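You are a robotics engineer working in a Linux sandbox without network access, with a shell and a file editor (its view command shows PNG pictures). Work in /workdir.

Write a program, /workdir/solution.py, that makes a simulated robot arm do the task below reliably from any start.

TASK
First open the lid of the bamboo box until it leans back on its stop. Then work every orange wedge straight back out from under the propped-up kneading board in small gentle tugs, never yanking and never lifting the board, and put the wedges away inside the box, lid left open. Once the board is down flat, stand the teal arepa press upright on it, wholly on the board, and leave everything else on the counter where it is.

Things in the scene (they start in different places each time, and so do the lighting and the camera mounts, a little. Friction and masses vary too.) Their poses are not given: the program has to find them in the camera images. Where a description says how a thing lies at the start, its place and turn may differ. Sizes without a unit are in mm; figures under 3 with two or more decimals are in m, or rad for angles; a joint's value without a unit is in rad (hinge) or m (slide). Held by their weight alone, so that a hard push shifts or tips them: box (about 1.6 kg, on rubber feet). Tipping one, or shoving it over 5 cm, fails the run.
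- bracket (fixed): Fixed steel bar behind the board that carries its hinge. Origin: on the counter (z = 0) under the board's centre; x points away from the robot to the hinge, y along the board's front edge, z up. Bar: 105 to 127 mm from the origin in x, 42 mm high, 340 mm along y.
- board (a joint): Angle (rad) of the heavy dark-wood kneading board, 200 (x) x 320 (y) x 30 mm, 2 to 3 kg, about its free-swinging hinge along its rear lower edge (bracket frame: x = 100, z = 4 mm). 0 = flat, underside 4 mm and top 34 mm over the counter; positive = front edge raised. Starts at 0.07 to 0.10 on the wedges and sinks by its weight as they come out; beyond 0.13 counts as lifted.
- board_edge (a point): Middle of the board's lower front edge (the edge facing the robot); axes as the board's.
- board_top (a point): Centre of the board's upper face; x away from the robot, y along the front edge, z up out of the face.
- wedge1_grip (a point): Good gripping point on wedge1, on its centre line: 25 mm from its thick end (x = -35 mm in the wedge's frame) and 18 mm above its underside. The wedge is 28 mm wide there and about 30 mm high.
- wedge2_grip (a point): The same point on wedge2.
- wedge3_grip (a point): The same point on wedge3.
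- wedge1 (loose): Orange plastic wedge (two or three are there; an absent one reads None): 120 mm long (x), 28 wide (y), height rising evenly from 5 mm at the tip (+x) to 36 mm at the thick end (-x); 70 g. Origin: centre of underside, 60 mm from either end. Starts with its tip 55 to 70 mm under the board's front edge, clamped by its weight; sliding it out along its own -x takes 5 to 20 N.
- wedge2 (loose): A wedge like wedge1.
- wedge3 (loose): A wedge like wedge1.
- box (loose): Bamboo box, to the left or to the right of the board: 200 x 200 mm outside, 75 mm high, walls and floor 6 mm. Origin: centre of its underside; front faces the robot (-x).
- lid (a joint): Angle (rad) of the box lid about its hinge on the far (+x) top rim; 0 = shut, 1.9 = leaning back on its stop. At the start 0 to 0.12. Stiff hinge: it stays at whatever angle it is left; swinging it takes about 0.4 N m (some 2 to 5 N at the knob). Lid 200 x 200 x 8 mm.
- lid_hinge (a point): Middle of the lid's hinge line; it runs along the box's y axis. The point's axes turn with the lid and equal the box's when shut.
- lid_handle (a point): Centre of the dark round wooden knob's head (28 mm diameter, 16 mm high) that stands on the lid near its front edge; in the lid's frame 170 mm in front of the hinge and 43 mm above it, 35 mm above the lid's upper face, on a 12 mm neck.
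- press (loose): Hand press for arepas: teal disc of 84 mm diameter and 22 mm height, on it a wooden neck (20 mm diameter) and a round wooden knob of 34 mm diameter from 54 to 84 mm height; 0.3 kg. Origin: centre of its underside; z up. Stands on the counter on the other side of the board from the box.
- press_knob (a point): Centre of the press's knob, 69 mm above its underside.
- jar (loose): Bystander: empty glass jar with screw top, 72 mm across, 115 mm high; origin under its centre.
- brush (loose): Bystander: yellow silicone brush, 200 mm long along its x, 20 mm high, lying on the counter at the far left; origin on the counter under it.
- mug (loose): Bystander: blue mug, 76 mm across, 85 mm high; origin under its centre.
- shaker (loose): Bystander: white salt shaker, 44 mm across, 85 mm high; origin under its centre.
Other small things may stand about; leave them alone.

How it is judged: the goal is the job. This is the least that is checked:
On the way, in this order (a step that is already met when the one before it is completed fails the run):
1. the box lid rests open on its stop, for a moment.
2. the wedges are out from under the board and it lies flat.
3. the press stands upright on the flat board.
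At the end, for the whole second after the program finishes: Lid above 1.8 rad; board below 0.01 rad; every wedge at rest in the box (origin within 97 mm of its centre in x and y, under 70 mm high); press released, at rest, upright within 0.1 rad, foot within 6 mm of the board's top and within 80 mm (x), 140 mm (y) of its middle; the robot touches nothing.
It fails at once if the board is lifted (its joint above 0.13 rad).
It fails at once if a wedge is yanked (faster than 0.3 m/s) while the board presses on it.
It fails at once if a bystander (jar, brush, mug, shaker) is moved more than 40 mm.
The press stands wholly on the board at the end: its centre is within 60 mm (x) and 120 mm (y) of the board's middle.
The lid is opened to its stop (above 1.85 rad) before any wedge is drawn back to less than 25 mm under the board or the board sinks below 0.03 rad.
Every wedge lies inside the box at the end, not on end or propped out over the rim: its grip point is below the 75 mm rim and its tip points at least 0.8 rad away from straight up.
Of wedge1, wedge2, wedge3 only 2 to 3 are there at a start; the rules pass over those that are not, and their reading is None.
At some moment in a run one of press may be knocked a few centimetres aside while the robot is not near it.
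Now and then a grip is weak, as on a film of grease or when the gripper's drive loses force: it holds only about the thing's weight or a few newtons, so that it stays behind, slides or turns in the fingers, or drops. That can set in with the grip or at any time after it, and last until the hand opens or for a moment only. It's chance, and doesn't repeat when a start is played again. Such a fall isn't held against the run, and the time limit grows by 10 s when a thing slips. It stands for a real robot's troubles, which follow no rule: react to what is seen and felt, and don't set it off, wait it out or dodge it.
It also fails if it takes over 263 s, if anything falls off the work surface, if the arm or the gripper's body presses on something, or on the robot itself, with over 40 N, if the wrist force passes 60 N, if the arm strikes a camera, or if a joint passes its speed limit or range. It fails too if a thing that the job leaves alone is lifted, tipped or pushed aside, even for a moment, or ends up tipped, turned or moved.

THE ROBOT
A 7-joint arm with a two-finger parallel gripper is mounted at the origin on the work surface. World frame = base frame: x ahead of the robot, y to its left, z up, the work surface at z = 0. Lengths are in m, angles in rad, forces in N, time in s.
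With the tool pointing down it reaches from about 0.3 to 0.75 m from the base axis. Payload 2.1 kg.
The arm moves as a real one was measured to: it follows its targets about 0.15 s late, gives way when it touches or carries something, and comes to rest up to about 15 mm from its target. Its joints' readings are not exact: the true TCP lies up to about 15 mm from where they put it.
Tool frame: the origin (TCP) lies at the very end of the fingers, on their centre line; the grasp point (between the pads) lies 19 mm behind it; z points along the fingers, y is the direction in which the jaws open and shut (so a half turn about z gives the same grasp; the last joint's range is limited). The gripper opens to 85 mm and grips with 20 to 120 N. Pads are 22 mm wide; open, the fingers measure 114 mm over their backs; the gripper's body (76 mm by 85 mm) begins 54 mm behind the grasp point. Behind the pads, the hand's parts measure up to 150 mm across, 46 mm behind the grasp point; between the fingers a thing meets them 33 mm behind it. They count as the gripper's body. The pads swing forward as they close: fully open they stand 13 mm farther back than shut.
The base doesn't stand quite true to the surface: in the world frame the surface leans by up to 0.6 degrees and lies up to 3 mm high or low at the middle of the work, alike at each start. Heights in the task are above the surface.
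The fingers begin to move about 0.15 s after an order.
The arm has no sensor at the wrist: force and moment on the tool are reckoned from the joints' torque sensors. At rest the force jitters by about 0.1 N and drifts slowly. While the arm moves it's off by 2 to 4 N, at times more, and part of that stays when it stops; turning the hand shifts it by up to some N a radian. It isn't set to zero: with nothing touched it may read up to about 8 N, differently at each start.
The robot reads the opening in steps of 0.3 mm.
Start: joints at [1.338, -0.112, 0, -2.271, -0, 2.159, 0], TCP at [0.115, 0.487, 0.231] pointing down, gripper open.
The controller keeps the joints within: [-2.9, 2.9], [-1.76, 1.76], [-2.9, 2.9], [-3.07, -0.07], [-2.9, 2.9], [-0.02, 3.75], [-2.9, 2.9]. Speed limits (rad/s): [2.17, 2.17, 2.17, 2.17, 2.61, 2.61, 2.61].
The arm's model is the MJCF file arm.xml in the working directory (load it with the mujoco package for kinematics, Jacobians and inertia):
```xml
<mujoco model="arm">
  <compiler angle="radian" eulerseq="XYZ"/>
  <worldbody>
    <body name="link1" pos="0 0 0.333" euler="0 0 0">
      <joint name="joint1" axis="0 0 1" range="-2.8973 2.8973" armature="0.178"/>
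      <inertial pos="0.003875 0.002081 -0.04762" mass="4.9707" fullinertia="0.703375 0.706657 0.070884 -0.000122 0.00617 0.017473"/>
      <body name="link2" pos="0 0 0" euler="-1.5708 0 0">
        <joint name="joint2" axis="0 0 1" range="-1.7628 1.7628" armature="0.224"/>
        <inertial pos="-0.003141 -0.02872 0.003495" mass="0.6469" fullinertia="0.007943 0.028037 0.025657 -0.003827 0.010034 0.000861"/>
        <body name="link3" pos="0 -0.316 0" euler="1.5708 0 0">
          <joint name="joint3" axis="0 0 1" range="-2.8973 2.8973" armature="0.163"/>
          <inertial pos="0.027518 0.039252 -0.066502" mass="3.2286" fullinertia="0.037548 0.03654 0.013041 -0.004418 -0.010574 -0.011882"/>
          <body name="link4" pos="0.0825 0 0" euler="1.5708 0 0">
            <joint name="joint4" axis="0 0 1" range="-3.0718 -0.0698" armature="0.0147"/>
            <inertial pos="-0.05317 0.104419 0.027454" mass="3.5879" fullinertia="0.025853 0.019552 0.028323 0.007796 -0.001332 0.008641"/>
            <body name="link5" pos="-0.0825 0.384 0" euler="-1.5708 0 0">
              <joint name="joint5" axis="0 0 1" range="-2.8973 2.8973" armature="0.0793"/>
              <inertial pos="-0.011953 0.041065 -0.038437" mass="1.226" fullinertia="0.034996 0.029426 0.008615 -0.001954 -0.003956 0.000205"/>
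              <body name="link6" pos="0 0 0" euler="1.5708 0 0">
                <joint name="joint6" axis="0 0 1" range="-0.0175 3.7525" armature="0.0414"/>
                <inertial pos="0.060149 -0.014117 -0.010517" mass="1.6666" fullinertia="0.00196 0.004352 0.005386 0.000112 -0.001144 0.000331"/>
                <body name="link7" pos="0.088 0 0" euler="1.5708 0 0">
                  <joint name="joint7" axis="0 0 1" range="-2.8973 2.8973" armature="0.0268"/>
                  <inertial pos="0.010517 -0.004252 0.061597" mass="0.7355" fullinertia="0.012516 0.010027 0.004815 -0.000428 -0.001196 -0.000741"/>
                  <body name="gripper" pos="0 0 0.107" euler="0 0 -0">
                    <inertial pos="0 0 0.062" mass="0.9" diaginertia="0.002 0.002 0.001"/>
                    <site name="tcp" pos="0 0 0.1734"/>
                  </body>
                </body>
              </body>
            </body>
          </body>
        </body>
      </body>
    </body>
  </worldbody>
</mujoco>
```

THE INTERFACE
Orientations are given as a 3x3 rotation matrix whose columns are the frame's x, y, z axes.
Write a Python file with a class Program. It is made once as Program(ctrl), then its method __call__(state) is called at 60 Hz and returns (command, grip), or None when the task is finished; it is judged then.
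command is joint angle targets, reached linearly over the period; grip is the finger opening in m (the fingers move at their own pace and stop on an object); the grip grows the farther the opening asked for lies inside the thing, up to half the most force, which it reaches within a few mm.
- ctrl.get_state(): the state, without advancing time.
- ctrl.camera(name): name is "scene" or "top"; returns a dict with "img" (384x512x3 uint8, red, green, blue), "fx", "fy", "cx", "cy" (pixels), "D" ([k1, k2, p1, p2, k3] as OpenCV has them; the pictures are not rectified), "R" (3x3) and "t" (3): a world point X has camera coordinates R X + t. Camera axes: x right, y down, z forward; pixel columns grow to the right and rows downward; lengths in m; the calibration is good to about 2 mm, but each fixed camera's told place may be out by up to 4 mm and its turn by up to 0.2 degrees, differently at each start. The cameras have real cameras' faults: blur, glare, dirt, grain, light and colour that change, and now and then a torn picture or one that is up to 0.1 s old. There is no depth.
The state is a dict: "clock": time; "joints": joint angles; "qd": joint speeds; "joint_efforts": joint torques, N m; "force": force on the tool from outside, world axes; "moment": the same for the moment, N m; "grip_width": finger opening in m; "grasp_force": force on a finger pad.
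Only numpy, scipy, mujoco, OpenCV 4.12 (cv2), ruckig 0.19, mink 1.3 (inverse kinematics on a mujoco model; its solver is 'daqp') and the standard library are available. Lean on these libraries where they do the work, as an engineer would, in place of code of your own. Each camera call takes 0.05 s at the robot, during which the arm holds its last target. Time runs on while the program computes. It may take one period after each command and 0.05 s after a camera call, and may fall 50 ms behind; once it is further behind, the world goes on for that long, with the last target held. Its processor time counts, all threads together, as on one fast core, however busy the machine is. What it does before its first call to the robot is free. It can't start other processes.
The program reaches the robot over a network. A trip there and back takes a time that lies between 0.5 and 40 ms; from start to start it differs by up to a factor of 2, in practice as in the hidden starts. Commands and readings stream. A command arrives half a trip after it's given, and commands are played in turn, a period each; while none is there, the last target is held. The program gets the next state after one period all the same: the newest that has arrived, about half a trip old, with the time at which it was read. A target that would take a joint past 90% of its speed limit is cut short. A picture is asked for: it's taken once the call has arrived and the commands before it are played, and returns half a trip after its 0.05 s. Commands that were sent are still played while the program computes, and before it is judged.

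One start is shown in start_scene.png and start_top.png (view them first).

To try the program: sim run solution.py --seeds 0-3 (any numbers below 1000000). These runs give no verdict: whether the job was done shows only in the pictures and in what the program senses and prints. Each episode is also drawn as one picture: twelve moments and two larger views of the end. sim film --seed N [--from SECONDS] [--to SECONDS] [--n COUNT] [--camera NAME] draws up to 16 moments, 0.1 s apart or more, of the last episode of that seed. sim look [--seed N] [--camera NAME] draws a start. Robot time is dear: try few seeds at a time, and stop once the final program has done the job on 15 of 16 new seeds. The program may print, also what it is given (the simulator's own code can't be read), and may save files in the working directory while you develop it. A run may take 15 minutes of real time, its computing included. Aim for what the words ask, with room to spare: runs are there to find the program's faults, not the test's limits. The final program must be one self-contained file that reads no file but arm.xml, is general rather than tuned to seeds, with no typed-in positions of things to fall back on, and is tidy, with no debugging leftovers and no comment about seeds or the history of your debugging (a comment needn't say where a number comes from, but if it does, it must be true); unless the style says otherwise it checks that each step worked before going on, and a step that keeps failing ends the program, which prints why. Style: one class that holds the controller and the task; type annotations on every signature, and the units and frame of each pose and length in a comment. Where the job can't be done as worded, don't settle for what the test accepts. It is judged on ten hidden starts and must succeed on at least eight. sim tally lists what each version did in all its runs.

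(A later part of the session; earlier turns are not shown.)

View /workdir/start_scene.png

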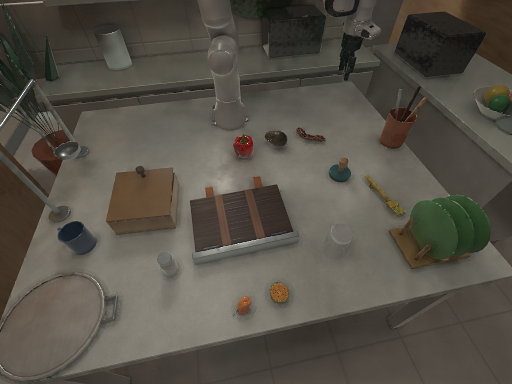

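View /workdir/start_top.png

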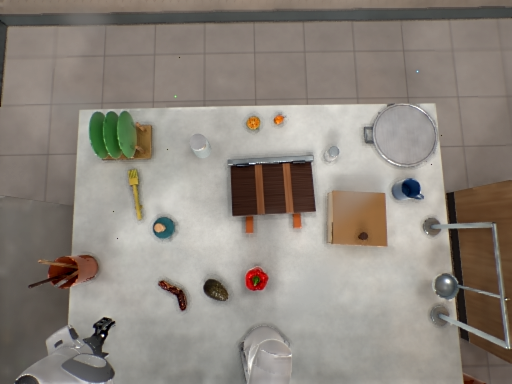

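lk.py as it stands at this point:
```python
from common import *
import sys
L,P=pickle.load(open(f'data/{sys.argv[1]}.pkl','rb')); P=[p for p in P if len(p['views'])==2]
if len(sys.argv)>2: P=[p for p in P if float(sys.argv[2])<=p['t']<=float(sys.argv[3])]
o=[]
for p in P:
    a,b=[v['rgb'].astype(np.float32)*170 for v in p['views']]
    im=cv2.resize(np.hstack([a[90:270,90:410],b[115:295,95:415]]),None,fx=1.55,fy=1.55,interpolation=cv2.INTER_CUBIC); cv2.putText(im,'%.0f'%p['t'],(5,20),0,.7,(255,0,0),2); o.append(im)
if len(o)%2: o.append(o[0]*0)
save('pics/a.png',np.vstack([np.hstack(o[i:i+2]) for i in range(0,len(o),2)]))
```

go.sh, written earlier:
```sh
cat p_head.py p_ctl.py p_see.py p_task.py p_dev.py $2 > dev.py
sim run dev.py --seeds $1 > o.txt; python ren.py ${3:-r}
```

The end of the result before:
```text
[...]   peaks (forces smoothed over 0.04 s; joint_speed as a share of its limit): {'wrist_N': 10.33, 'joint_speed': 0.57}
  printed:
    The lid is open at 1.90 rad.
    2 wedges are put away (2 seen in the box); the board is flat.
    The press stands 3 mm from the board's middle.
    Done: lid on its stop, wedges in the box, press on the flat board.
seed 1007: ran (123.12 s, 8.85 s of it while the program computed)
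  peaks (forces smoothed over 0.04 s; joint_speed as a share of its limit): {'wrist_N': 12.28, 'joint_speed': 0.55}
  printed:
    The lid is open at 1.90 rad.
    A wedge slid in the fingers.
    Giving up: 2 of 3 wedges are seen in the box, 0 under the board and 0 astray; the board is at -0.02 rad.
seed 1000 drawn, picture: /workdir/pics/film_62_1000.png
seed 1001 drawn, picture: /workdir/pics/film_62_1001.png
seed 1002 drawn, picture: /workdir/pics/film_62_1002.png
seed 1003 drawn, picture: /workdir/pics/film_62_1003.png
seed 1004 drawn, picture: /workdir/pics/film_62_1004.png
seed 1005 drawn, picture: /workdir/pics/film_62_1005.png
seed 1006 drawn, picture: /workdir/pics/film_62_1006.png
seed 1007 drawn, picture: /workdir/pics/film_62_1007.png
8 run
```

View /workdir/pics/film_62_1007.png

```bash
cd /workdir; sh go.sh 1007 | grep -v -e 'DBG knob' | head -70; python lk.py r1007 40 115
```

View /workdir/pics/a.png

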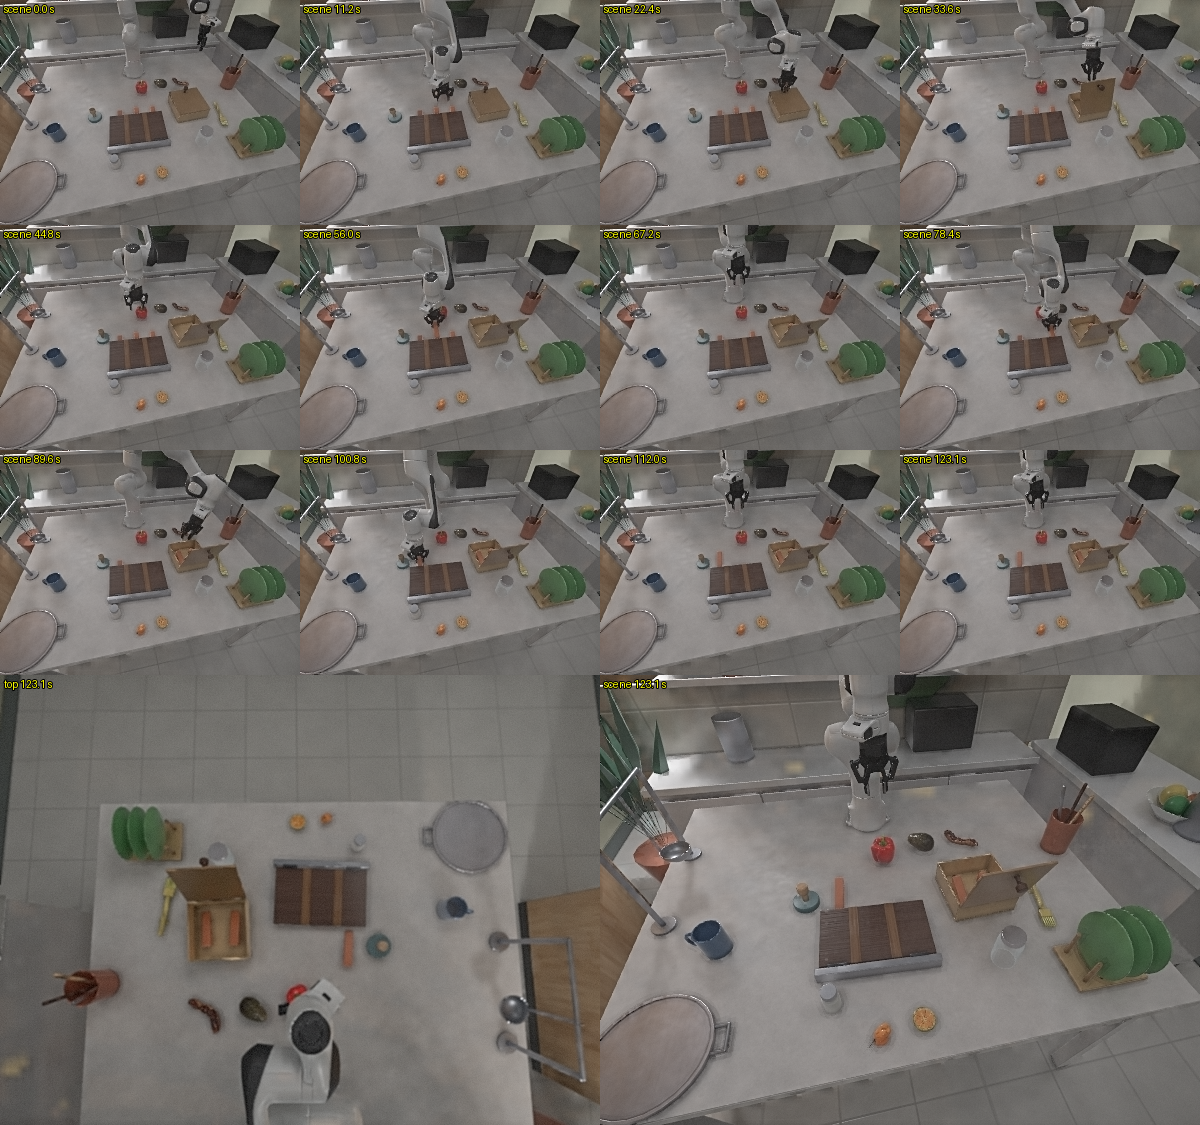

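```text
seed 1007: ran (123.41 s, 9.06 s of it while the program computed)
  peaks (forces smoothed over 0.04 s; joint_speed as a share of its limit): {'wrist_N': 12.3, 'joint_speed': 0.55}
  printed:
    DBG propping [-0.164   0.0057  0.0124] 0.985
    DBG propping [-0.1573  0.1118 -0.0362] 0.982
    DBG propping [-0.1515 -0.0995 -0.0395] 0.968
    DBG cal [0.4091 0.0103 0.0505] [-0.     -0.     -0.0032] [-0.0043 -0.0005] 0.6520233750343323
    DBG cal [0.4162 0.2863 0.1634] [-0.0043 -0.0005 -0.0032] [ 0.0048 -0.0065] 0.7467667460441589
    DBG lid 1.236 [-0.0012 -0.0012 -0.0006  1.2449]
    DBG push True 1.7 1.72 [ 0.0005 -0.0006 -0.0003]
    DBG lid 1.9000000000000008 [-0.0033  0.0001 -0.0098  1.9145]
    The lid is open at 1.90 rad.
    DBG propping [-0.164   0.0055  0.0195] 0.985
    DBG propping [-0.1571  0.1119 -0.0444] 0.982
    DBG propping [-0.1511 -0.1005  0.0208] 0.963
    DBG propping [-0.164   0.0055  0.0195] 0.985
    DBG propping [-0.157   0.1118 -0.0422] 0.982
    DBG propping [-0.151  -0.1005  0.0189] 0.964
    DBG round 43.5 3 0 0 0 0 0.069
    DBG grasp 0.0269 60.4 [-0.8228  0.7133 -1.0091] [0.0008 0.0007 0.0013]
    DBG lag 0.002
    DBG stow -0.0024 0.0269 61.4
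    DBG propping [-0.1571  0.1118 -0.0449] 0.981
    DBG propping [-0.1512 -0.1005  0.0225] 0.966
    DBG loose 1.36 0.79 [0.4869 0.3411 0.006 ] [0.1044 0.     0.    ] True
    DBG round 68.3 2 1 0 1 0 0.069
    DBG grasp 0.0272 58.6 [ 0.0037  1.2517 -0.4678] [0.0009 0.0007 0.0015]
    DBG lag 0.002
    DBG stow -0.0021 0.0272 58.5
    DBG propping [-0.1512 -0.1004  0.0077] 0.966
    DBG loose 1.4 0.93 [0.4925 0.2499 0.006 ] [0.1263 0.     0.    ] True
    DBG loose 1.36 0.79 [0.4863 0.341  0.006 ] [0.1077 0.     0.    ] True
    DBG round 92.6 1 2 0 2 0 0.069
    DBG grasp 0.0272 60.5 [-0.0319 -1.0702 -3.3297] [-0.0001 -0.0009 -0.0002]
    DBG lag 0.038
    A wedge slid in the fingers.
    DBG propping [-0.2357 -0.0991 -0.032 ] 0.976
    DBG loose 1.41 0.93 [0.4921 0.2499 0.006 ] [0.1176 0.     0.    ] True
    DBG loose 1.37 0.79 [0.4868 0.3408 0.006 ] [0.0913 0.     0.    ] True
    DBG loose 0.37 0.62 [ 0.4223 -0.1394  0.014 ] [-0.1892  0.      1.5708] False
    DBG round 109.8 0 2 0 2 0 -0.018
    DBG propping [-0.2355 -0.0994 -0.0291] 0.976
    DBG loose 1.4 0.93 [0.4922 0.25   0.006 ] [0.1242 0.     0.    ] True
    DBG loose 1.36 0.8 [0.4863 0.341  0.006 ] [0.1077 0.     0.    ] True
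    DBG loose 0.36 0.63 [ 0.4231 -0.1394  0.014 ] [-0.2052  0.      1.5708] False
    DBG round 111.7 0 2 0 2 0 -0.018
    DBG propping [-0.2359 -0.099  -0.033 ] 0.975
    DBG loose 1.39 0.93 [0.4921 0.2501 0.006 ] [0.1194 0.     0.    ] True
    DBG loose 1.36 0.8 [0.486  0.3411 0.006 ] [0.1103 0.     0.    ] True
    DBG loose 0.36 0.62 [ 0.423  -0.1393  0.014 ] [-0.2036  0.      1.5708] False
    DBG round 113.6 0 2 0 2 0 -0.018
    DBG propping [-0.2357 -0.0991 -0.032 ] 0.976
    DBG loose 1.41 0.93 [0.4922 0.25   0.006 ] [0.1174 0.     0.    ] True
    DBG loose 1.37 0.8 [0.4862 0.3412 0.006 ] [0.1064 0.     0.    ] True
    DBG loose 0.37 0.62 [ 0.4215 -0.1396  0.014 ] [-0.1754  0.      1.5708] False
    DBG round 115.7 0 2 0 2 0 -0.018
    DBG propping [-0.2356 -0.0994 -0.0291] 0.976
    DBG loose 1.4 0.93 [0.4922 0.25   0.006 ] [0.1174 0.     0.    ] True
    DBG loose 1.36 0.8 [0.4861 0.3412 0.006 ] [0.1078 0.     0.    ] True
    DBG loose 0.37 0.63 [ 0.4223 -0.1394  0.014 ] [-0.1892  0.      1.5708] False
    DBG round 117.7 0 2 0 2 0 -0.018
    DBG propping [-0.2357 -0.0991 -0.032 ] 0.976
    DBG loose 1.41 0.93 [0.4922 0.25   0.006 ] [0.1174 0.     0.    ] True
    DBG loose 1.37 0.79 [0.487  0.3408 0.006 ] [0.0994 0.     0.    ] True
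    DBG loose 0.38 0.62 [ 0.4236 -0.1392  0.014 ] [-0.1982  0.      1.5708] False
    DBG round 119.7 0 2 0 2 0 -0.018
    Giving up: 2 of 3 wedges are seen in the box, 0 under the board and 0 astray; the board is at -0.02 rad.
    WEAK [] []
    data/r_1799221226089795.pkl
seed 1007 drawn, picture: /workdir/pics/film_63_1007.png
```

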